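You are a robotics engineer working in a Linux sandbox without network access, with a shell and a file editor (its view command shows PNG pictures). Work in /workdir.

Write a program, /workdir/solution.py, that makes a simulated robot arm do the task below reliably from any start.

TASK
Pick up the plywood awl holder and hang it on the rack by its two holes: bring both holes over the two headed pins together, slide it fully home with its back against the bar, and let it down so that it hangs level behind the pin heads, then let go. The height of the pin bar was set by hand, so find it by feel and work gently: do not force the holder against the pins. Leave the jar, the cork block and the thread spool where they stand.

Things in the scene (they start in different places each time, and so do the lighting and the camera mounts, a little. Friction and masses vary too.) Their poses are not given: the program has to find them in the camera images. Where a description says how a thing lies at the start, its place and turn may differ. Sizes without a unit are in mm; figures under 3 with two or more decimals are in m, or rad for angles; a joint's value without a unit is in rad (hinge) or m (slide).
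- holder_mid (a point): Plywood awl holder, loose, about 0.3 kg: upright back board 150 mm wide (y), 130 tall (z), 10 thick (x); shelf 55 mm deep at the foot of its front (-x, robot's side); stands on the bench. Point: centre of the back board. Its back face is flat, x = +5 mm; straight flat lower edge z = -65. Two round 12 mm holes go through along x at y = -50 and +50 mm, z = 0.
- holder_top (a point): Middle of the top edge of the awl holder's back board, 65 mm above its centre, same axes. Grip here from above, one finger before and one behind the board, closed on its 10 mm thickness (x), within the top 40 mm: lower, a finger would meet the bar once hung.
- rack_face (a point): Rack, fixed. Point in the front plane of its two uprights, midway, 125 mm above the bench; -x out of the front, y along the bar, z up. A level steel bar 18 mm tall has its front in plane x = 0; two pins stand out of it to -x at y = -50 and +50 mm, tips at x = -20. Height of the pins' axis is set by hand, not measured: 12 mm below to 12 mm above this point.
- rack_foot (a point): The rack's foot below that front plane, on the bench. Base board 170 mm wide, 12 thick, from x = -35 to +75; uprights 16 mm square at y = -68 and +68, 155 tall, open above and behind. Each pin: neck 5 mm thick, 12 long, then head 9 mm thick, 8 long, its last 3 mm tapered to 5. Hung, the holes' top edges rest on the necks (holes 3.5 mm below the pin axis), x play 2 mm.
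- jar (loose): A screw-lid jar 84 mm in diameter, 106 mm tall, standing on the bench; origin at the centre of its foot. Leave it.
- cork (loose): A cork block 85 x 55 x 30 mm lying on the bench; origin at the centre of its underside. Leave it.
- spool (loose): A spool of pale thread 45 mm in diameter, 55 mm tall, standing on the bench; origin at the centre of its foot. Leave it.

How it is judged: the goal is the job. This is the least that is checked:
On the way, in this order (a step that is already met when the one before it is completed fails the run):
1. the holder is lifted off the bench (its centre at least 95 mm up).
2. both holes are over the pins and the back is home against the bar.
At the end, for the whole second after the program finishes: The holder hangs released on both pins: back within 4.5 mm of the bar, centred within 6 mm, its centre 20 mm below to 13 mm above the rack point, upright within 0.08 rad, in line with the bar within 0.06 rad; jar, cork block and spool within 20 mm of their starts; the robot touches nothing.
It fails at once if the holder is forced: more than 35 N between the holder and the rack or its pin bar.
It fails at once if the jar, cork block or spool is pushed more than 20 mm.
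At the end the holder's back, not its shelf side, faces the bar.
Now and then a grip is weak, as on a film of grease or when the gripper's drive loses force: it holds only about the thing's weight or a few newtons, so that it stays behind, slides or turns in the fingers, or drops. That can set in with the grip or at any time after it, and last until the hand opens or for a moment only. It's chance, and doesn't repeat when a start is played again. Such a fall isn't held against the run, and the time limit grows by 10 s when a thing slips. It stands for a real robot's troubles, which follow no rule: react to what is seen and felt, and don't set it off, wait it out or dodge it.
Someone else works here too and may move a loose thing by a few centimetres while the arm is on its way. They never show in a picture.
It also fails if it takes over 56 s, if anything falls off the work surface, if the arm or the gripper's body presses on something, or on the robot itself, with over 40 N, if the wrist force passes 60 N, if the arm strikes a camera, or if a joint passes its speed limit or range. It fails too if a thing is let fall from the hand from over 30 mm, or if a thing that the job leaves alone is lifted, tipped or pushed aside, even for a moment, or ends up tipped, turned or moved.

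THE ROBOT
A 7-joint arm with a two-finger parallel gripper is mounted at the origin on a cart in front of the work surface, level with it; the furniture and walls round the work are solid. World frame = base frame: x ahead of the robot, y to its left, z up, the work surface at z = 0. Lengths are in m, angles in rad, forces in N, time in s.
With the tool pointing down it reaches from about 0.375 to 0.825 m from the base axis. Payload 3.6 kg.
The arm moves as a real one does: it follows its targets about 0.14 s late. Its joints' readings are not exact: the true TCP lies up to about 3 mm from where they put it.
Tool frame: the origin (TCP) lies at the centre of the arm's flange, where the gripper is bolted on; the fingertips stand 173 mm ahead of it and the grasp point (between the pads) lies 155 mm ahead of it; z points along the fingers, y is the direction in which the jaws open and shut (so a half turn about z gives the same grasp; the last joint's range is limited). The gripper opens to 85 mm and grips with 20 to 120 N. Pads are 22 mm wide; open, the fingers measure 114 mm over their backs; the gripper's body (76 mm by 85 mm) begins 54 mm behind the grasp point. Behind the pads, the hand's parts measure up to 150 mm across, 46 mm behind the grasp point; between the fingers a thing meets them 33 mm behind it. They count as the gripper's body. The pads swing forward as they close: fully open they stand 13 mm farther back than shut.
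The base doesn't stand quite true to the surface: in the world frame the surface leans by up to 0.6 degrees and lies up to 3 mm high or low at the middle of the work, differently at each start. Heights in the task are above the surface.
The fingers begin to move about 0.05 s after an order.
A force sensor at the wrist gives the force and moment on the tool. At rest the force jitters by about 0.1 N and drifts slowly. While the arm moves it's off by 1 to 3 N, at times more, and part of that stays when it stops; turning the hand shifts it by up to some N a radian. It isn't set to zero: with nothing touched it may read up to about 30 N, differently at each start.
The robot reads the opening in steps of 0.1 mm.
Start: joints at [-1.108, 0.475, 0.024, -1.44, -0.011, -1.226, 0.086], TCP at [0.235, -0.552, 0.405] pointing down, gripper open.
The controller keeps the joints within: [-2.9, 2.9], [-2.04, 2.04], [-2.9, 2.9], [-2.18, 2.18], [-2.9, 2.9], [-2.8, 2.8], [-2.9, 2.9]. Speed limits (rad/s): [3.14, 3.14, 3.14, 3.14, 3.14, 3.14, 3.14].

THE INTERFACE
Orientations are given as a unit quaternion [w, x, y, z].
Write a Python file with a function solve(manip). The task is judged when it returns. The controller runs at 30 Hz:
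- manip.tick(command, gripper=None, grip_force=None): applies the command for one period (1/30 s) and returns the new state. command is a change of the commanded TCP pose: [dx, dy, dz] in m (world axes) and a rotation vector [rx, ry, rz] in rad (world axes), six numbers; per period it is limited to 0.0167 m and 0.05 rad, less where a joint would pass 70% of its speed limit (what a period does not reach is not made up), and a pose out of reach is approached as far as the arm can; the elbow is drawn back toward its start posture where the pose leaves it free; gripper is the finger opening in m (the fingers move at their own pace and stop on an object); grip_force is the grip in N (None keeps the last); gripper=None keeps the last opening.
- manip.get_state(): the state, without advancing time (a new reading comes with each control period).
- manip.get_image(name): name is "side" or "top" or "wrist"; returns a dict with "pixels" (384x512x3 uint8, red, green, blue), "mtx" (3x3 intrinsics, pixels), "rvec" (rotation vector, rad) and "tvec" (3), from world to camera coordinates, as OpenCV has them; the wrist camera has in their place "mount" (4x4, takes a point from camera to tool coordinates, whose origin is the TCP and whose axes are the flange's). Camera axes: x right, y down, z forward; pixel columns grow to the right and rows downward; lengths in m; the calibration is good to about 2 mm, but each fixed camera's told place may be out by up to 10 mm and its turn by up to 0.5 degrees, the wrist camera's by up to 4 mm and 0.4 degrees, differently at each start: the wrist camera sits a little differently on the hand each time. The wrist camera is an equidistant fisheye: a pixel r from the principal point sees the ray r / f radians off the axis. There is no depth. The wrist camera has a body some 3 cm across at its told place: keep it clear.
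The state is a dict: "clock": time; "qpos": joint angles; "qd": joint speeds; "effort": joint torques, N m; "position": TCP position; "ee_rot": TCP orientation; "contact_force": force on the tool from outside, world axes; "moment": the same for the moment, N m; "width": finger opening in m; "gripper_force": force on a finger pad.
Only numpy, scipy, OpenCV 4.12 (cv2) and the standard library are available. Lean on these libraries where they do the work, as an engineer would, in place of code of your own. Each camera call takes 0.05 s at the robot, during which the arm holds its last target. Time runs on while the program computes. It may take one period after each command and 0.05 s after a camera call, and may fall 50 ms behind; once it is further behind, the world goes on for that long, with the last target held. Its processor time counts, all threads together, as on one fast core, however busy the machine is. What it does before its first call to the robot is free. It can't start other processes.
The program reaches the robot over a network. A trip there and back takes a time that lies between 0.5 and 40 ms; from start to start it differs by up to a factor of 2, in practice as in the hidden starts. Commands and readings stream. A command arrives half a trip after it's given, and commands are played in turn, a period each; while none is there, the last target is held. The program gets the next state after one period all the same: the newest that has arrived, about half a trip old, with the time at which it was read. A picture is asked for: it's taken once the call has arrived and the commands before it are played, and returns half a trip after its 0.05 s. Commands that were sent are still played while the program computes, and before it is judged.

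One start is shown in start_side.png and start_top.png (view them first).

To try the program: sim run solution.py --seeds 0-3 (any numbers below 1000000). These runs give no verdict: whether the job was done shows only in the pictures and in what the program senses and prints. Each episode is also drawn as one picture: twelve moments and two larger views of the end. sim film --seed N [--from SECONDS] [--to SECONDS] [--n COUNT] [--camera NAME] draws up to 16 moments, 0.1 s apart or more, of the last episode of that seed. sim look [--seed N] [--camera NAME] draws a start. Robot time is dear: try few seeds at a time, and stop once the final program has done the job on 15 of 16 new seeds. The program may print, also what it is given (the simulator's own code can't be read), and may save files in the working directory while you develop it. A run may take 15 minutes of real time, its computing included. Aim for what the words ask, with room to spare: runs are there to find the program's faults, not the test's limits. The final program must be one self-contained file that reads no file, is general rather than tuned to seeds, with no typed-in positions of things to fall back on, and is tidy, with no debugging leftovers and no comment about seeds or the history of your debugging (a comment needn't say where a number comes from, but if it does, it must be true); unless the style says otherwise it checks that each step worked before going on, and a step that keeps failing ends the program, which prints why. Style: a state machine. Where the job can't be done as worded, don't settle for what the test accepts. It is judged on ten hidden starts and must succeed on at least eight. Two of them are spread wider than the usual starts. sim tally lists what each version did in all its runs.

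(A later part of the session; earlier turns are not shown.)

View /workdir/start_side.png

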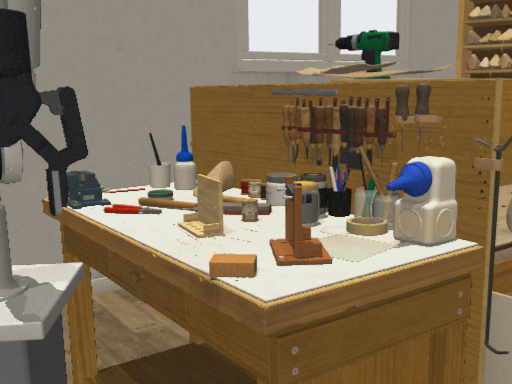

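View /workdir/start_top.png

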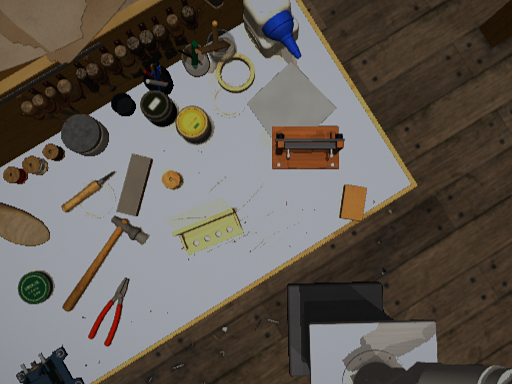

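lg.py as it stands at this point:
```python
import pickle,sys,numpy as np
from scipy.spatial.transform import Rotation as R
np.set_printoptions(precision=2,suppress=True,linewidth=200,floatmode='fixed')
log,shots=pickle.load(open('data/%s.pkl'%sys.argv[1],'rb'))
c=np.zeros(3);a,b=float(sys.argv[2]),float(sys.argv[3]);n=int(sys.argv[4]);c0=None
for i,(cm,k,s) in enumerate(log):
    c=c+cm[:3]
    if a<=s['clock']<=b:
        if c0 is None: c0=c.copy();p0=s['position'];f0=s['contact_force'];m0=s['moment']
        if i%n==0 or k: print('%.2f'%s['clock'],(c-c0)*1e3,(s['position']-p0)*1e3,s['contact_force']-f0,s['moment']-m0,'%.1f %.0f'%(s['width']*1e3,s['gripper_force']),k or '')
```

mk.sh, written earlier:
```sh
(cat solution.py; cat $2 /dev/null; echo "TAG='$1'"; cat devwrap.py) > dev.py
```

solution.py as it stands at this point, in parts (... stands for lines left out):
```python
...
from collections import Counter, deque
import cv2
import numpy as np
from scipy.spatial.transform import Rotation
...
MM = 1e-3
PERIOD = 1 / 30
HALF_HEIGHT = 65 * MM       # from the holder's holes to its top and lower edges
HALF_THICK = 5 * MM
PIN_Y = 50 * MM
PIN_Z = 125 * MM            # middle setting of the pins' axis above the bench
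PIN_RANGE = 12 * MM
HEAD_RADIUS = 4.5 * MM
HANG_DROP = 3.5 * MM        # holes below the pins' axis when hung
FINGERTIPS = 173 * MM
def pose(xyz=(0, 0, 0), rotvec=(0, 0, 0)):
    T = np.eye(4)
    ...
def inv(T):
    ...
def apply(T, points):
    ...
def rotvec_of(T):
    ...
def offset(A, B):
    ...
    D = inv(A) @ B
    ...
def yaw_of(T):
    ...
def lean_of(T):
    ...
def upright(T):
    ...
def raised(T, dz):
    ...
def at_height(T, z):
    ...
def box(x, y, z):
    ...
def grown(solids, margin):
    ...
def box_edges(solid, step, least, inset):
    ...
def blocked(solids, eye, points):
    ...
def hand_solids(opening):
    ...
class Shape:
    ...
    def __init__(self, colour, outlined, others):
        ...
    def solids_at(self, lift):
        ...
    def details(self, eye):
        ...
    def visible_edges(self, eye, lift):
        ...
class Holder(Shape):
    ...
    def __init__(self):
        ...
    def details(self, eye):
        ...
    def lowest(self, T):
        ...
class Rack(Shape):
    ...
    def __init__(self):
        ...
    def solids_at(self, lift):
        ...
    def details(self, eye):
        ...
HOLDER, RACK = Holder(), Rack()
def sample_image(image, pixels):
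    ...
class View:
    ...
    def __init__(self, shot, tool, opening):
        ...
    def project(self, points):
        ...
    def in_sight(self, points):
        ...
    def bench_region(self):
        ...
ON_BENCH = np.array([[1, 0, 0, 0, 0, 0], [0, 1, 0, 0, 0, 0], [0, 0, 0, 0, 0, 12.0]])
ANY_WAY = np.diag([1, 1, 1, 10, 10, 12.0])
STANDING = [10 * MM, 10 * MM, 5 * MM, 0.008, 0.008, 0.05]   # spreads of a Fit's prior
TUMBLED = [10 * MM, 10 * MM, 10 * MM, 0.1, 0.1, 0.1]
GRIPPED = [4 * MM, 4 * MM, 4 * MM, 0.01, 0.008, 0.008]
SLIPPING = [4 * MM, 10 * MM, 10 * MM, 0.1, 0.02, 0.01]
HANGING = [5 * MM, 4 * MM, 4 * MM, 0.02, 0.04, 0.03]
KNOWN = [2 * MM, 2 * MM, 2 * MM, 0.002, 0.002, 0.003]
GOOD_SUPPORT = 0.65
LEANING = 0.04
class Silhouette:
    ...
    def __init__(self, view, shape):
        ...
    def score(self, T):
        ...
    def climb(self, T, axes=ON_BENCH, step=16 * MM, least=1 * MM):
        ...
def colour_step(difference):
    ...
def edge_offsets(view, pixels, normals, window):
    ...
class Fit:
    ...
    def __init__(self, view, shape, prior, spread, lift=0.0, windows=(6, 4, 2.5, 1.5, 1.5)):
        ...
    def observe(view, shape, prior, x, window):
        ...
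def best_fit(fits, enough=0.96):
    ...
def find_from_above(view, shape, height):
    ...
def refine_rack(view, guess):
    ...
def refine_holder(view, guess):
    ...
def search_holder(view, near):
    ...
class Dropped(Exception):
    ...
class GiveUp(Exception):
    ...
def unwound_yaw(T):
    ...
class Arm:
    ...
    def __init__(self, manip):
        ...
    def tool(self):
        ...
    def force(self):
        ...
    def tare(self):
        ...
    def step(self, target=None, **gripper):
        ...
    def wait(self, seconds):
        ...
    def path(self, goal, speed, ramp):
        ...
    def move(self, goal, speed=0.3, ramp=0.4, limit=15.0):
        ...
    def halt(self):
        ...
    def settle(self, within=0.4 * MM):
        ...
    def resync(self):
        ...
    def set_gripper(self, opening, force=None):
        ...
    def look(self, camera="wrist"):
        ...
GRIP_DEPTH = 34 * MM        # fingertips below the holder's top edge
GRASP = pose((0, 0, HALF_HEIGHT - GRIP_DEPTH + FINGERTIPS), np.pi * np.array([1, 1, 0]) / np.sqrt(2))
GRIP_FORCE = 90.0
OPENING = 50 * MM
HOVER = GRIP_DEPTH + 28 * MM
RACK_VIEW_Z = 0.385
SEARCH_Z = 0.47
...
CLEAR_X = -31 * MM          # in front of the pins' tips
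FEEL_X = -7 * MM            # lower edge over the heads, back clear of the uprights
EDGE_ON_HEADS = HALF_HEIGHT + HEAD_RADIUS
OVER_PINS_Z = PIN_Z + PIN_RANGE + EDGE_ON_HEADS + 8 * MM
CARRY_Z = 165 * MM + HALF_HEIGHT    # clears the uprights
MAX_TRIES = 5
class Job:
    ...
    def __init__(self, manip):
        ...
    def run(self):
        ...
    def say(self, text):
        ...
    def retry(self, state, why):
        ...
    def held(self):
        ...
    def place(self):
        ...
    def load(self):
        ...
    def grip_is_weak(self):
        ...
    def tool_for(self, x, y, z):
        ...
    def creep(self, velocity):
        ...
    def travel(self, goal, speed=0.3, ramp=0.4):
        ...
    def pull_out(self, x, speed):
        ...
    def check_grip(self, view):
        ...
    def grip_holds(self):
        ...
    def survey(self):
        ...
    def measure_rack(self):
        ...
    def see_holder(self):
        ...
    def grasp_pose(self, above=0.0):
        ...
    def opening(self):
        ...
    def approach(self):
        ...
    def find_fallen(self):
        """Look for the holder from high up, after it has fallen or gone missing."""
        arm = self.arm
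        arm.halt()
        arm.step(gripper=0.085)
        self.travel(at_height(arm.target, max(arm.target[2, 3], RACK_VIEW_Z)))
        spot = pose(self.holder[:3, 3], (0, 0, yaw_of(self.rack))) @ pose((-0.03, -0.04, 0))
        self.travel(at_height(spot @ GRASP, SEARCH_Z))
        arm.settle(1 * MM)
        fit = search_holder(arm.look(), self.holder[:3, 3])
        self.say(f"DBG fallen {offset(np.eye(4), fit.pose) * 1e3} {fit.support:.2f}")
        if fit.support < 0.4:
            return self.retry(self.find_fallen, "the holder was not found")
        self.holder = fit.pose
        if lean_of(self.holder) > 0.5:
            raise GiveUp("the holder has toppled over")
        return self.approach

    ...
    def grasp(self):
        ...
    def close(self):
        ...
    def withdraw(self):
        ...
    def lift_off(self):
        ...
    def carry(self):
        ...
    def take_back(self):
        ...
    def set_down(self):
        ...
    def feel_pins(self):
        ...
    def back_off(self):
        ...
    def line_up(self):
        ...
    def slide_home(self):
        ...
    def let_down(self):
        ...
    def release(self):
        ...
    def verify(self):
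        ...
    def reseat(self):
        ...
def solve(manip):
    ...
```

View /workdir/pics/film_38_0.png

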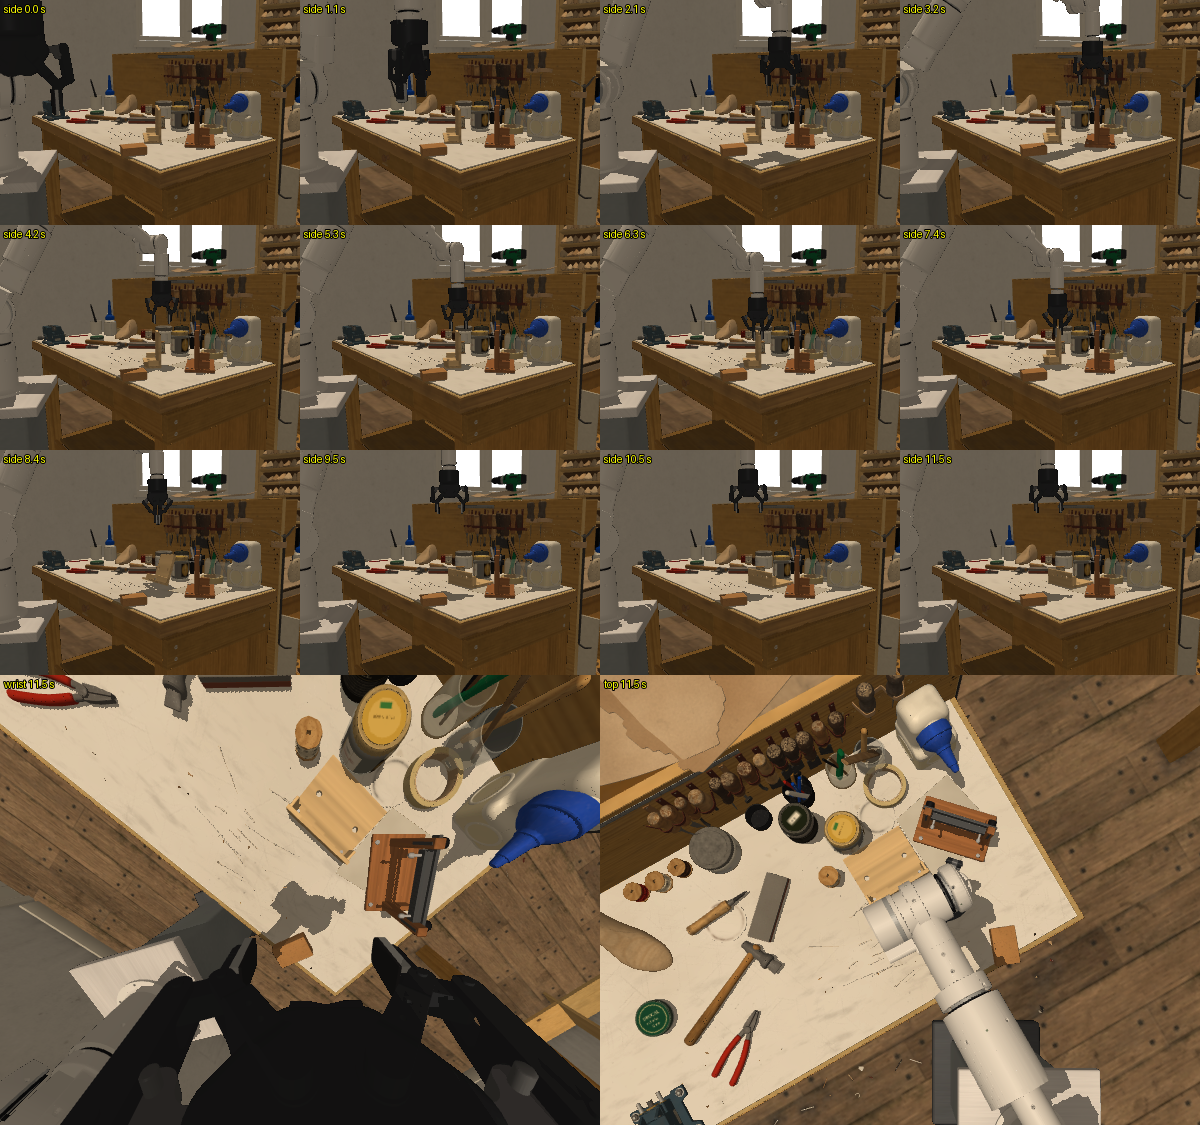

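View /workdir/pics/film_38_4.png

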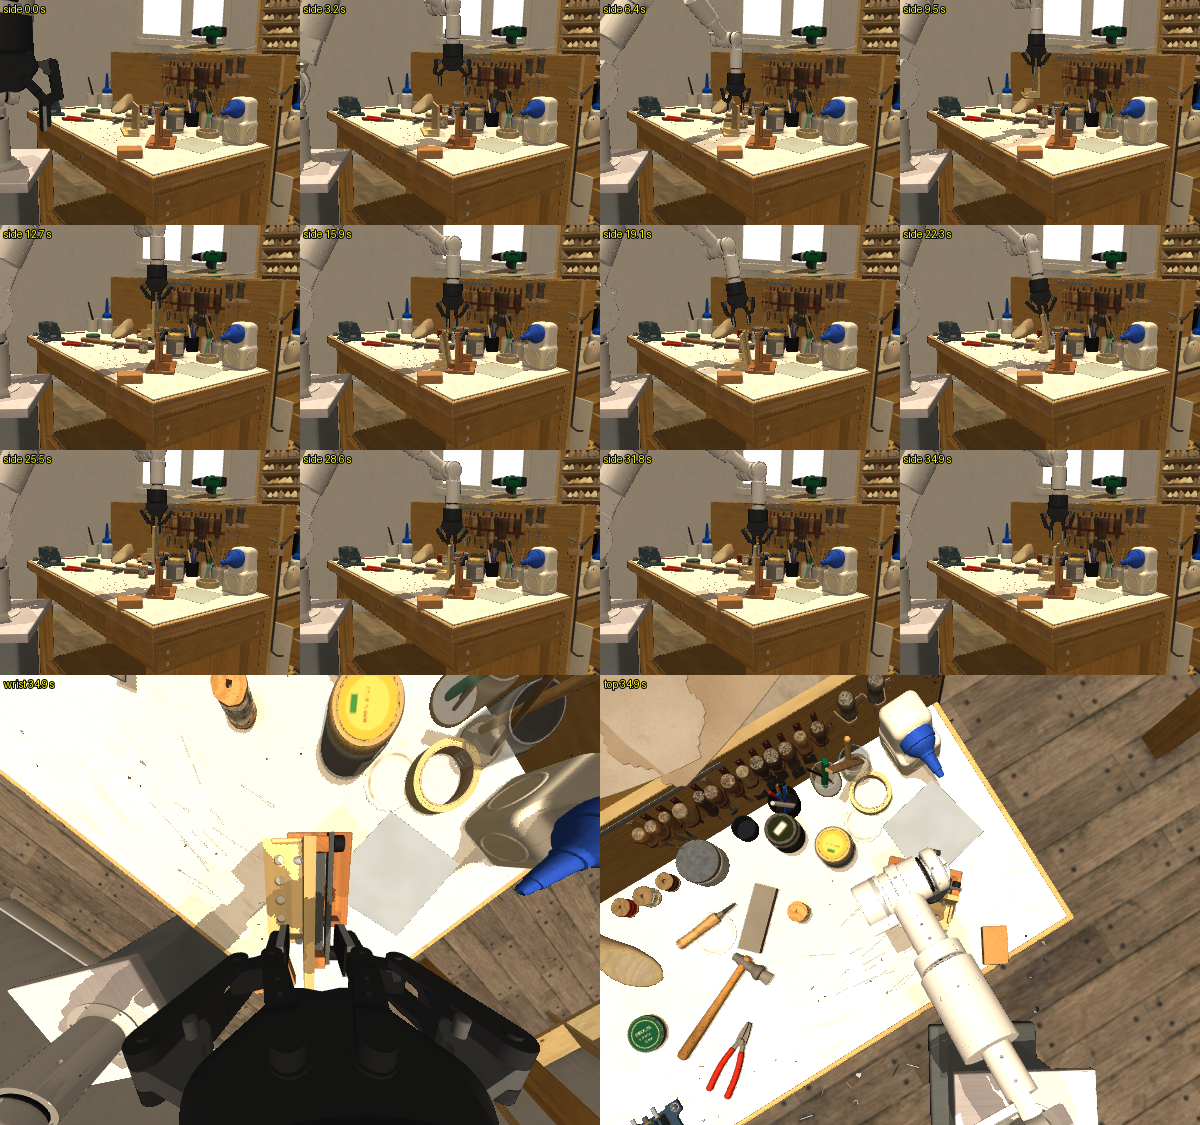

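```bash
cd /workdir; python3 - <<'E'
s=open('solution.py').read()
def rep(a,b):
    global s
    assert s.count(a)==1,a
    s=s.replace(a,b)
rep('''        if lean_of(self.holder) > 0.5:
            raise GiveUp("the holder has toppled over")
        return self.approach
''','''        if self.holder[2, 0] < -0.95:
            return self.retry(self.stand_up, "the holder lies on its back")
        if lean_of(self.holder) > 0.6:
            raise GiveUp("the holder has toppled onto its face or side, where it cannot be gripped")
        return self.approach

    def stand_up(self):
        """Press the shut fingertips on the shelf's edge and roll the holder onto its foot."""
        arm = self.arm
        pivot, edge = apply(self.holder, np.array([[5, 0, -65], [-60, 0, -57]]) * MM)
        heading = np.arctan2(self.holder[1, 2], self.holder[0, 2])
        forward = -np.array([np.cos(heading), np.sin(heading), 0])
        if np.cos(heading - np.arctan2(edge[1], edge[0])) < -0.5:
            heading += np.pi
        press = pose(edge + [0, 0, FINGERTIPS], (0, 0, heading)) @ pose(rotvec=(np.pi, 0, 0))
        arm.step(gripper=0.0)
        self.travel(at_height(press, RACK_VIEW_Z))
        self.travel(raised(press, 10 * MM))
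        arm.settle(1 * MM)
        arm.tare()
        if not arm.move(raised(press, -10 * MM), 0.012, 0.1, limit=3.0):
            radius = np.linalg.norm(edge - pivot)
            angles = np.linspace(np.arcsin((edge - pivot) @ forward / radius), 1.33, 110)
            arc = radius * (np.outer(np.sin(angles), forward) + np.outer(np.cos(angles), [0, 0, 1]))
            start, dip = arm.target, 1.5 * MM
            arm.move(raised(start, -dip), 0.01, 0.2)
            for angle, point in zip(angles, arc):
                # Friction must hold the edge at first; later, pushing down is enough.
                wanted = np.interp(angle, [0.2, 0.6], [10, 2])
                dip = np.clip(dip + 1.0 * MM * PERIOD * (wanted - arm.force[2]), -5 * MM, 5 * MM)
                arm.step(raised(pose(point - arc[0]) @ start, -dip))
                if np.linalg.norm(arm.force) > 28:
                    arm.halt()
                    break
            arm.wait(0.4)
        self.travel(pose(12 * MM * forward) @ raised(arm.target, 130 * MM), 0.2)
        self.holder = pose(pivot)
        return self.find_fallen
''')
rep('''        arm.step(gripper=0.085)
        self.travel(at_height(arm.target, max(arm.target[2, 3], RACK_VIEW_Z)))
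''','''        self.travel(at_height(arm.target, max(arm.target[2, 3], RACK_VIEW_Z)))
        arm.step(gripper=0.085)
''')
open('solution.py','w').write(s)
E
sh mk.sh e inject.py; sim run dev.py --seeds 0-0; python3 lg.py e_29404 12 20 4
```

```text
seed 0: ran (28.32 s, 0.89 s of it while the program computed)
  peaks (forces smoothed over 0.04 s; joint_speed as a share of its limit): {'wrist_N': 11.06, 'joint_speed': 0.26}
  printed:
      3.1 s  DBG rack [ 674.2  171.5    0.4    4.8   10.8 -283.3] 3.0 0.93
      4.8 s  DBG holder [541.4 250.6  67.    4.4   6.6 -29. ] 1.00
      6.0 s  DBG holder [541.4 249.7  66.5   0.1   7.9 -30.4] 0.98
      6.7 s  DBG in hand [ 1.1 -0.7 -0.1  1.6  6.9  0.1] 0.94
      7.5 s  DBG grip [ 0.  -0.  -0.2 -0.2  0.3  0.7] 0.95 88
    INJECT 8.0667
      8.5 s  the holder fell out of the hand; next: find_fallen
      9.9 s  DBG fallen [558.4 305.2  66.2   4.6   6.7 259.5] 0.99
     11.7 s  DBG holder [561.  305.3  66.5   0.4   6.  260.2] 0.99
     13.0 s  DBG holder [561.1 305.3  67.1   0.7   5.6 261. ] 0.97
     13.6 s  DBG in hand [ 1.2 -0.1  0.7  1.4  6.1  1.2] 0.95
     14.4 s  DBG grip [-0.  -0.   0.1 -0.  -0.4 -0.1] 0.95 88
     16.6 s  DBG grip [ 0.1  0.1  0.  -0.3 -0.   0.6] 0.94 88
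     19.1 s  DBG touch 0.0 [ -6.9   0.5 197.5] [-0.3  0.2  2.5]
     19.4 s  pins felt +3.0 mm from their middle setting
     21.1 s  DBG grip [ 0.1  0.1  0.2 -0.4 -0.6  0.6] 0.93 88
     21.1 s  DBG rack again [ 0.2  0.3  0.6 -1.  -0.1  0.4] 0.93 [-30.9   0.8 128.3]
     24.3 s  DBG home [  0.3  -0.1 127.7] [-2.5 -0.9  0.7] [0. 0.]
     25.4 s  DBG seated [  0.4   0.7 124.5] -3.5 [-6.2  0.7  8.3]
     27.0 s  DBG hung [ 0.1  0.8  0.5 -2.5 -6.4  1. ] 0.97
     27.0 s  the holder hangs on both pins
    saved e_29404
seed 0 drawn, picture: /workdir/pics/film_39_0.png
1 run
12.11 [ 0.40  0.01 -9.74] [ 1.18  0.52 -4.77] [0.41 0.38 0.89] [ 0.01 -0.02 -0.01] 50.0 0 
12.24 [  0.94   0.03 -22.73] [  1.48   0.53 -17.49] [0.10 0.97 0.07] [ 0.01  0.00 -0.01] 50.0 0 
12.38 [  1.48   0.05 -35.72] [  1.61   0.29 -30.88] [-0.18  0.76 -0.35] [ 0.01  0.00 -0.01] 50.0 0 
12.51 [  1.92   0.06 -46.35] [  1.93   0.17 -44.01] [-0.08  1.56 -0.21] [-0.00 -0.01 -0.00] 50.0 0 
12.64 [  2.02   0.07 -48.70] [  2.17   0.07 -55.09] [-0.26  0.78  0.08] [ 0.01 -0.01 -0.00] 50.0 0 
12.78 [  2.02   0.07 -48.70] [  2.33   0.04 -59.37] [-0.01  0.74 -0.10] [ 0.02 -0.01 -0.01] 50.0 0 
12.91 [  2.02   0.07 -48.70] [  2.31   0.02 -59.98] [0.16 0.47 0.19] [ 0.01 -0.01 -0.01] 50.0 0 
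13.03 [  2.02   0.07 -48.70] [  2.15  -0.06 -60.21] [0.24 0.26 0.20] [ 0.01 -0.01 -0.00] 50.0 0 {'gripper': 0.0, 'grip_force': 90.0}
13.12 [  2.02   0.07 -48.70] [  2.07  -0.11 -60.33] [0.22 0.50 0.33] [ 0.01 -0.02 -0.00] 44.1 0 
13.26 [  2.02   0.07 -48.70] [  1.92  -0.23 -60.57] [0.31 0.51 0.20] [ 0.00 -0.01  0.01] 24.2 0 
13.39 [  2.02   0.07 -48.70] [  1.86  -0.25 -60.53] [0.39 0.32 2.46] [-0.07 -0.01 -0.01] 8.9 88 
13.53 [  2.02   0.07 -48.70] [  1.83  -0.28 -60.51] [-0.01  0.47  3.42] [ 0.00  0.00 -0.01] 8.9 88 
13.82 [  2.02   0.07 -45.92] [  2.04  -0.21 -60.49] [-0.09  0.34  1.11] [-0.03 -0.01 -0.01] 8.9 88 
13.96 [  2.02   0.07 -36.49] [  2.08   0.02 -59.92] [-0.79  0.62 -2.48] [ 0.04 -0.03  0.00] 8.9 88 
14.09 [  2.02   0.07 -33.70] [  2.25   0.09 -54.38] [-0.61  0.66 -2.51] [ 0.01 -0.03  0.00] 8.9 88 
14.22 [  2.02   0.07 -33.70] [  2.49   0.16 -48.22] [ 0.16  0.89 -2.72] [ 0.02 -0.04  0.00] 8.9 88 
14.36 [  2.02   0.07 -33.70] [  2.33   0.07 -46.46] [-0.10  0.43 -3.09] [ 0.01 -0.04 -0.00] 8.9 88 
14.57 [  2.02   0.07 -26.50] [  2.29   0.03 -45.46] [ 0.10  0.39 -3.04] [ 0.01 -0.04  0.00] 8.9 88 
14.71 [2.02 0.07 5.94] [  2.04  -0.10 -39.44] [-0.18  0.50 -4.76] [ 0.02 -0.02 -0.01] 8.9 88 
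14.84 [ 2.02  0.07 45.59] [  2.41  -0.20 -12.95] [-0.66  1.06 -4.69] [ 0.03 -0.04 -0.00] 8.9 88 
14.97 [ 2.02  0.07 85.05] [ 2.40  0.40 24.92] [-0.59  1.21 -3.21] [ 0.03 -0.03 -0.00] 8.9 88 
15.11 [  2.02   0.07 111.74] [ 2.26  0.68 64.02] [-0.34  1.41 -1.77] [ 0.00 -0.02 -0.00] 8.9 88 
15.24 [  2.06  -0.00 114.97] [ 2.05  0.66 93.75] [ 0.70  1.22 -1.72] [ 0.02 -0.04  0.00] 8.9 88 
15.38 [  5.59  -5.85 114.97] [  1.85   0.42 102.32] [ 0.01  0.57 -2.64] [ 0.04 -0.00 -0.00] 8.9 88 
15.51 [ 19.57 -29.00 114.97] [  4.07  -3.30 104.02] [-0.94  1.98 -3.30] [ 0.19  0.06 -0.00] 8.9 88 
15.64 [ 39.09 -61.32 114.97] [ 15.64 -23.04 106.57] [ 0.44  0.55 -2.91] [ 0.07  0.02 -0.01] 8.9 88 
15.78 [ 58.61 -93.65 114.97] [ 33.96 -53.41 106.72] [-0.41  1.72 -2.98] [-0.02  0.03 -0.01] 8.9 88 
15.91 [  72.59 -116.80  114.97] [ 53.37 -85.71 106.71] [-0.23  2.21 -3.98] [-0.06  0.02 -0.01] 8.9 88 
16.04 [  76.12 -122.64  114.97] [  69.95 -116.35  106.55] [ 0.39 -0.03 -2.88] [-0.12 -0.09 -0.03] 8.9 88 
16.18 [  76.16 -122.71  114.97] [  75.56 -126.53  106.01] [-1.54 -0.27 -2.61] [-0.31  0.00 -0.01] 8.9 88 
16.31 [  76.16 -122.71  114.97] [  75.55 -121.26  104.69] [-2.00  1.20 -2.85] [-0.07  0.07 -0.02] 8.9 88 
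16.44 [  76.16 -122.71  114.97] [  75.25 -118.70  104.23] [-2.38  1.60 -3.22] [-0.05  0.06 -0.02] 8.9 88 
16.66 [  77.10 -122.98  114.49] [  76.51 -121.29  104.14] [-1.93  1.99 -2.94] [-0.06  0.06 -0.02] 8.9 88 
16.79 [  83.80 -124.92  111.01] [  77.31 -122.38  103.50] [-1.88  2.06 -2.89] [-0.04  0.04 -0.02] 8.9 88 
16.93 [  92.54 -127.45  106.48] [  81.73 -124.60   99.76] [-1.58  1.85 -3.06] [-0.05  0.06 -0.02] 8.9 88 
17.06 [ 101.22 -129.96  101.97] [  90.39 -127.19   95.64] [-1.70  1.50 -2.45] [-0.05  0.06 -0.02] 8.9 88 
17.19 [ 106.42 -131.47   99.27] [  99.50 -129.61   91.24] [-1.72  1.58 -3.05] [-0.07  0.06 -0.02] 8.9 88 
17.32 [ 106.73 -131.56   99.11] [ 105.75 -131.98   88.08] [-1.98  2.03 -3.50] [-0.07  0.03 -0.02] 8.9 88 
17.46 [ 106.73 -131.56   99.11] [ 107.68 -134.47   87.63] [-1.98  1.76 -3.27] [-0.08  0.06 -0.01] 8.9 88 
17.59 [ 106.72 -131.55   97.78] [ 108.15 -135.43   87.61] [-1.88  1.15 -3.34] [-0.18  0.05 -0.00] 8.9 88 
17.73 [ 106.69 -131.53   95.11] [ 107.75 -132.78   87.50] [-2.67  1.95 -3.09] [-0.08  0.08 -0.01] 8.9 88 
17.86 [ 106.66 -131.52   92.45] [ 107.16 -129.54   85.90] [-1.72  2.34 -3.36] [-0.07  0.07 -0.01] 8.9 88 
17.99 [ 106.64 -131.50   89.78] [ 106.19 -127.26   82.65] [-2.15  2.80 -2.94] [ 0.02  0.08 -0.02] 8.9 88 
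18.12 [ 106.61 -131.49   87.46] [ 106.55 -129.46   79.46] [-1.92  1.95 -3.02] [-0.07  0.06 -0.01] 8.9 88 
18.26 [ 106.60 -131.48   85.94] [ 106.78 -130.69   76.79] [-2.03  1.67 -3.03] [-0.07  0.06 -0.01] 8.9 88 
18.39 [ 106.59 -131.47   85.03] [ 106.90 -131.34   74.98] [-1.84  1.66 -2.73] [-0.07  0.06 -0.02] 8.9 88 
18.52 [ 106.58 -131.47   84.23] [ 106.93 -131.57   73.86] [-1.91  1.69 -2.64] [-0.07  0.06 -0.02] 8.9 88 
18.66 [ 106.57 -131.46   83.43] [ 106.92 -131.61   73.00] [-1.70  1.90 -3.26] [-0.06  0.06 -0.01] 8.9 88 
18.79 [ 106.57 -131.46   82.63] [ 106.90 -131.58   72.17] [-1.79  1.83 -2.85] [-0.06  0.06 -0.02] 8.9 88 
18.93 [ 106.56 -131.45   81.83] [ 106.88 -131.53   71.36] [-1.79  1.77 -2.91] [-0.07  0.05 -0.02] 8.9 88 
19.06 [ 106.55 -131.45   81.03] [ 106.88 -131.47   70.72] [-2.08  1.99 -0.71] [-0.06  0.12 -0.03] 8.9 88 
19.19 [ 106.62 -131.49   88.44] [ 106.90 -131.38   70.57] [-1.92  2.47  2.68] [-0.03  0.15 -0.05] 8.9 89 
19.32 [ 106.63 -131.50   89.11] [ 106.44 -131.57   70.92] [-2.15  1.58 -3.78] [-0.09  0.08 -0.01] 8.9 88 
19.46 [ 106.54 -131.47   89.10] [ 106.83 -131.68   72.88] [-2.20  1.94 -2.87] [-0.06  0.05 -0.02] 8.9 88 
19.59 [ 100.76 -129.79   88.71] [ 107.10 -131.48   74.43] [-1.78  2.11 -3.48] [-0.07  0.05 -0.02] 8.9 88 
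19.73 [  87.52 -125.93   87.80] [ 103.69 -132.18   77.45] [-1.58  2.14 -2.48] [-0.04 -0.02 -0.02] 8.9 88 
19.86 [  81.74 -124.24   87.41] [  93.15 -132.88   77.12] [-1.79 -0.35 -3.40] [-0.27  0.00 -0.02] 8.9 88 
19.99 [  81.67 -124.22   85.78] [  83.47 -124.06   76.81] [-1.56  1.60 -2.71] [-0.08  0.07 -0.02] 8.9 88
```

```bash
cd /workdir; cat > inject2.py <<'E'

_carry = Job.carry
_done = []
def carry(self):
    if _done: return _carry(self)
    _done.append(1); arm = self.arm
    P = upright(self.holder) @ pose((0.005, 0, -0.063))
    arm.move(P @ pose(rotvec=(0, 0.42, 0)) @ inv(P) @ raised(arm.target, -0.015), 0.1)
    arm.wait(0.3); arm.holding = False; self.holder = self.held
    arm.step(gripper=0.085); arm.wait(0.2)
    arm.move(arm.target @ pose((0, 0, -0.06)), 0.2, limit=30); arm.wait(0.3)
    return self.find_fallen
Job.carry = carry
E
sh mk.sh f inject2.py; sim run dev.py --seeds 1-1;  python3 lg.py f_29046 15 24 4
```

```text
seed 1: ran (42.56 s, 1.02 s of it while the program computed)
  peaks (forces smoothed over 0.04 s; joint_speed as a share of its limit): {'wrist_N': 26.6, 'joint_speed': 0.46}
  printed:
      3.5 s  DBG rack [635.7 133.1  -2.8   1.   13.2 276. ] 8.3 0.89
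      5.1 s  DBG holder [442.1 192.8  65.9  -4.2   8.1 111. ] 0.99
      6.4 s  DBG holder [442.  193.1  65.5  -0.9   8.5 112.1] 0.99
      7.0 s  DBG in hand [-2.9 -0.6 -0.3 -3.6  6.6  1.6] 0.99
      7.8 s  DBG grip [ 0.2 -0.  -0.8 -0.  -1.8  0.4] 0.98 88
     12.8 s  DBG fallen [ 510.3  199.8    4.7  -92.7 1564.1   88.8] 0.78
     12.8 s  the holder lies on its back; next: stand_up
     25.2 s  DBG fallen [444.7 191.8  64.6  -3.7  11.4 127.2] 1.00
     26.8 s  DBG holder [445.1 191.9  65.7  -2.1   8.7 126.1] 0.98
     28.0 s  DBG holder [445.2 191.9  65.1  -2.2   9.6 125.9] 0.97
     28.6 s  DBG in hand [-2.9 -0.1 -0.4 -0.3  8.2  0.2] 0.99
     29.4 s  DBG grip [ 0.2 -0.1 -0.5 -1.8 -4.5  0.9] 0.98 88
     31.6 s  DBG grip [  0.4   1.    0.4 -10.8  -6.1   2.6] 0.99 88
     33.6 s  DBG touch 0.8 [ -6.2   0.4 203.7] [-0.1  0.1  2. ]
     34.0 s  pins felt +9.2 mm from their middle setting
     35.6 s  DBG grip [ 0.3 -0.1 -0.6 -1.4 -3.9  1.1] 0.99 88
     35.6 s  DBG rack again [ 0.2  0.  -0.7 -0.8  0.1  0.7] 0.99 [-30.2   0.4 134.6]
     38.7 s  DBG home [ -0.1   0.4 134. ] [-3.3  0.2  1.2] [0. 0.]
     39.6 s  DBG seated [ -0.1   0.4 130.7] -3.5 [-2.2 -0.1  4.9]
     41.2 s  DBG hung [-0.   0.1 -0.6 -3.8 -3.3  0.8] 0.99
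     41.2 s  the holder hangs on both pins
    saved f_29046
seed 1 drawn, picture: /workdir/pics/film_40_1.png
1 run
15.12 [  0.00   0.00 -14.73] [ 0.03  0.29 -2.34] [-0.41  0.39  0.78] [ 0.01  0.00 -0.00] 0.0 0 
15.26 [  0.00   0.00 -50.35] [  0.24   0.91 -16.82] [-0.29  1.37  0.52] [0.01 0.01 0.00] 0.0 0 
15.39 [  0.00   0.00 -89.56] [  0.48   1.12 -47.74] [0.37 0.41 0.97] [0.01 0.01 0.00] 0.0 0 
15.53 [   0.00    0.00 -121.84] [  0.55   1.21 -85.48] [-0.84  1.57  0.17] [0.01 0.00 0.00] 0.0 0 
15.66 [   0.00    0.00 -133.35] [   0.27    1.03 -118.74] [-0.77  1.53 -1.41] [0.00 0.00 0.00] 0.0 0 
15.79 [   0.00    0.00 -133.85] [   0.14    0.65 -135.28] [-0.12  0.95 -1.20] [0.00 0.01 0.00] 0.0 0 
15.93 [   0.00    0.00 -133.85] [   0.31    0.71 -138.82] [-0.35  0.99 -0.38] [0.01 0.00 0.01] 0.0 0 
16.06 [   0.00    0.00 -133.95] [   0.17    0.98 -139.47] [-0.48  0.60 -0.36] [0.01 0.01 0.00] 0.0 0 
16.19 [   0.00    0.00 -135.45] [   0.21    0.96 -139.84] [-0.31  0.55  0.06] [-0.00  0.01  0.00] 0.0 0 
16.32 [   0.00    0.00 -137.05] [   0.28    0.80 -141.00] [-0.12  0.92  0.14] [-0.00 -0.00  0.00] 0.0 0 
16.46 [   0.00    0.00 -138.65] [   0.31    0.71 -142.64] [-0.34  0.62 -0.19] [ 0.00 -0.00  0.00] 0.0 0 
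16.59 [   0.00    0.00 -140.25] [   0.33    0.67 -144.29] [-0.33  0.85 -0.05] [0.00 0.00 0.00] 0.0 0 
16.73 [   0.00    0.00 -141.85] [   0.34    0.66 -145.90] [-0.46  1.02  0.06] [ 0.01 -0.00  0.01] 0.0 0 
16.86 [   0.00    0.00 -143.45] [   0.34    0.66 -147.50] [-0.18  0.86 -0.24] [0.01 0.01 0.01] 0.0 0 
16.99 [   0.00    0.00 -145.05] [   0.34    0.66 -149.10] [-0.41  0.70  0.07] [0.00 0.00 0.00] 0.0 0 
17.12 [   0.32    0.36 -143.31] [   0.42    0.70 -149.41] [-5.32  0.73 17.25] [-0.02  0.99  0.00] 0.0 9 
17.26 [   0.32    0.36 -144.26] [   0.42    0.90 -149.42] [-7.28  0.14 17.83] [-0.08  1.34 -0.00] 0.0 9 
17.39 [   0.32    0.36 -144.72] [   0.47    1.03 -149.45] [-8.03 -0.63 20.58] [-0.24  1.55 -0.00] 0.0 10 
17.52 [  -2.26    0.06 -142.81] [   0.48    1.07 -149.52] [-8.09 -0.20 25.24] [-0.19  1.59  0.01] 0.0 13 
17.66 [  -5.71   -0.34 -140.68] [  -0.05    0.91 -149.40] [-1.09  2.60 15.45] [0.35 0.14 0.01] -0.0 8 
17.79 [  -9.16   -0.74 -140.82] [  -2.61    0.01 -149.19] [2.18 1.49 2.56] [ 0.12 -0.42  0.01] 0.0 1 
17.93 [ -12.61   -1.14 -142.10] [  -7.21   -0.87 -149.13] [0.30 0.96 0.29] [ 0.01 -0.06 -0.00] 0.0 0 
18.06 [ -16.05   -1.54 -143.77] [ -11.06   -0.82 -149.16] [1.27 0.90 1.08] [-0.02 -0.23  0.00] -0.0 1 
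18.19 [ -19.46   -1.93 -145.26] [ -13.69   -1.10 -149.29] [3.08 1.66 7.59] [ 0.21 -0.61  0.01] -0.0 4 
18.32 [ -22.84   -2.33 -145.82] [ -16.32   -1.26 -149.45] [ 2.66  2.37 14.59] [ 0.33 -0.62  0.00] -0.0 7 
18.46 [ -26.17   -2.71 -145.65] [ -19.52   -1.49 -149.62] [ 1.76  1.09 18.12] [ 0.14 -0.55 -0.00] -0.0 9 
18.59 [ -29.45   -3.09 -145.39] [ -23.15   -1.84 -149.81] [ 1.06  1.69 15.04] [ 0.13 -0.39  0.00] -0.0 7 
18.73 [ -32.67   -3.47 -145.68] [ -26.97   -2.13 -150.18] [ 0.97  0.33 11.31] [ 0.01 -0.30  0.00] -0.0 5 
18.86 [ -35.81   -3.83 -146.38] [ -30.66   -2.68 -150.83] [ 0.39  0.07 10.29] [-0.11 -0.19 -0.01] -0.0 5 
18.99 [ -38.88   -4.19 -147.21] [ -33.96   -3.17 -151.62] [-0.04  0.70  9.08] [-0.03 -0.09 -0.00] -0.0 4 
19.12 [ -41.86   -4.54 -148.20] [ -37.22   -3.51 -152.57] [-0.71  0.02  7.81] [-0.03 -0.03  0.01] -0.0 4 
19.26 [ -44.74   -4.87 -149.68] [ -40.50   -3.80 -153.72] [-0.02  0.04  6.36] [-0.03 -0.03  0.01] -0.0 3 
19.39 [ -47.51   -5.19 -151.76] [ -43.85   -4.06 -155.22] [0.12 0.20 5.37] [ 0.01 -0.01  0.00] -0.0 3 
19.52 [ -50.17   -5.50 -153.98] [ -47.32   -4.20 -157.23] [-1.85 -0.71  7.22] [-0.19  0.27 -0.00] -0.0 4 
19.66 [ -52.71   -5.80 -156.34] [ -50.41   -4.54 -159.24] [-4.61 -0.53 10.11] [-0.22  0.66 -0.01] -0.0 5 
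19.79 [ -55.12   -6.08 -158.83] [ -53.29   -4.90 -161.19] [-5.06 -1.01 10.59] [-0.26  0.92 -0.01] -0.0 6 
19.93 [ -57.40   -6.34 -161.45] [ -55.58   -5.13 -163.00] [-3.74 -0.64  6.80] [-0.24  0.63 -0.01] -0.0 4 
20.06 [ -59.53   -6.59 -164.19] [ -57.80   -5.41 -164.72] [-3.97 -0.35  6.77] [-0.24  0.56 -0.01] -0.0 3 
20.19 [ -61.52   -6.82 -167.03] [ -59.96   -5.54 -167.27] [-3.44  0.40  5.44] [-0.11  0.53 -0.00] -0.0 3 
20.32 [ -63.35   -7.03 -169.98] [ -61.77   -5.63 -170.35] [-2.77  0.36  4.13] [-0.09  0.47 -0.00] -0.0 2 
20.46 [ -65.03   -7.23 -173.02] [ -63.14   -5.93 -174.19] [-2.04  0.68  2.60] [-0.01  0.42  0.00] -0.0 2 
20.59 [ -66.54   -7.40 -176.15] [ -64.58   -6.31 -177.90] [-2.25  0.16  2.47] [-0.00  0.38  0.01] -0.0 2 
20.73 [ -67.89   -7.56 -179.36] [ -65.99   -6.62 -181.35] [-2.20  0.27  1.97] [-0.01  0.34  0.01] -0.0 1 
20.86 [ -69.06   -7.69 -182.63] [ -67.28   -6.88 -184.64] [-2.02  0.26  1.06] [-0.01  0.33  0.01] -0.0 1 
20.99 [ -70.07   -7.81 -186.08] [ -68.41   -7.14 -187.93] [-1.61  0.79  0.64] [-0.00  0.30  0.00] -0.0 1 
21.12 [ -70.50   -7.86 -187.83] [ -69.37   -7.42 -191.29] [-1.66  0.95  0.64] [0.01 0.28 0.01] -0.0 1 
21.26 [ -70.50   -7.86 -187.83] [ -69.92   -7.61 -193.41] [-1.45  0.94  0.05] [0.02 0.26 0.01] -0.0 1 
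21.39 [ -70.50   -7.86 -187.83] [ -70.03   -7.62 -193.75] [-1.73  0.70  0.36] [-0.01  0.29  0.01] -0.0 1 
21.52 [ -70.53   -7.86 -187.50] [ -70.05   -7.61 -193.78] [-1.60  0.63  0.44] [-0.03  0.30  0.01] -0.0 1 
21.66 [ -71.23   -7.95 -179.89] [ -70.09   -7.52 -193.77] [-1.34  0.18  0.31] [-0.13  0.23 -0.00] -0.0 1 
21.79 [ -73.19   -8.17 -158.53] [ -71.55   -7.64 -189.77] [ 0.17  1.45 -0.80] [0.03 0.00 0.00] 0.0 0 
21.93 [ -75.57   -8.45 -132.58] [ -73.30   -9.32 -171.61] [-0.36  0.17 -1.03] [ 0.00 -0.01  0.01] 0.0 0 
22.06 [ -77.95   -8.73 -106.58] [ -75.02   -9.78 -147.02] [ 0.50  0.23 -0.32] [0.01 0.00 0.01] 0.0 0 
22.19 [-80.30  -9.00 -80.91] [ -77.65   -9.33 -121.23] [-0.03  1.11 -0.49] [ 0.00  0.00 -0.01] 0.0 0 
22.32 [-81.99  -9.20 -62.53] [-80.69  -7.95 -95.73] [ 0.12  0.57 -0.24] [0.00 0.00 0.00] 0.0 0 
22.46 [-82.41  -9.24 -57.89] [-82.52  -7.99 -75.87] [0.45 0.39 0.51] [0.00 0.01 0.01] 0.0 0 
22.59 [-82.82  -8.37 -66.19] [-82.74  -8.19 -67.61] [0.25 1.09 2.16] [ 0.00 -0.02  0.01] 0.0 0 
22.73 [-82.82  -8.37 -55.89] [-82.03  -7.71 -68.78] [ 0.31  0.83 -0.39] [ 0.01 -0.01  0.01] 0.0 0 
22.86 [-82.82  -8.37 -27.46] [-82.95  -8.15 -64.96] [ 0.43  1.31 -0.87] [0.00 0.01 0.01] 0.0 0 
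22.99 [-82.82  -8.37  -2.68] [-82.54  -8.53 -42.02] [0.87 0.83 0.27] [ 0.00 -0.01  0.00] 0.0 0 
23.12 [-82.82  -8.37   3.60] [-82.61  -7.56 -17.25] [-0.57  0.70 -0.48] [-0.00 -0.00  0.00] 0.0 0 
23.19 [-82.82  -8.37   3.68] [-82.62  -7.79 -10.01] [0.52 0.47 0.52] [-0.01 -0.00  0.01] 0.0 0 {'gripper': 0.085}
23.26 [-82.75  -8.43   3.79] [-82.68  -7.94  -6.20] [0.00 0.84 0.18] [-0.00  0.00  0.01] 1.4 0 
23.39 [-81.03  -9.61   6.34] [-82.75  -7.77  -3.53] [-0.37  0.62 -0.10] [0.01 0.01 0.01] 20.8 0 
23.52 [-76.21 -12.92  13.50] [-81.42  -8.34  -0.83] [-0.23  0.96 -0.70] [0.02 0.03 0.01] 40.8 0 
23.66 [-70.35 -16.95  22.20] [-77.39 -11.07   5.22] [-1.22  0.77 -0.12] [0.00 0.01 0.00] 60.5 0 
23.79 [-64.48 -20.99  30.92] [-71.84 -14.87  13.40] [-0.47  0.80  0.38] [-0.01  0.00  0.00] 79.0 0 
23.93 [-58.61 -25.02  39.64] [-66.00 -18.89  22.02] [-0.90  1.52 -0.10] [-0.03  0.00  0.01] 85.0 0
```

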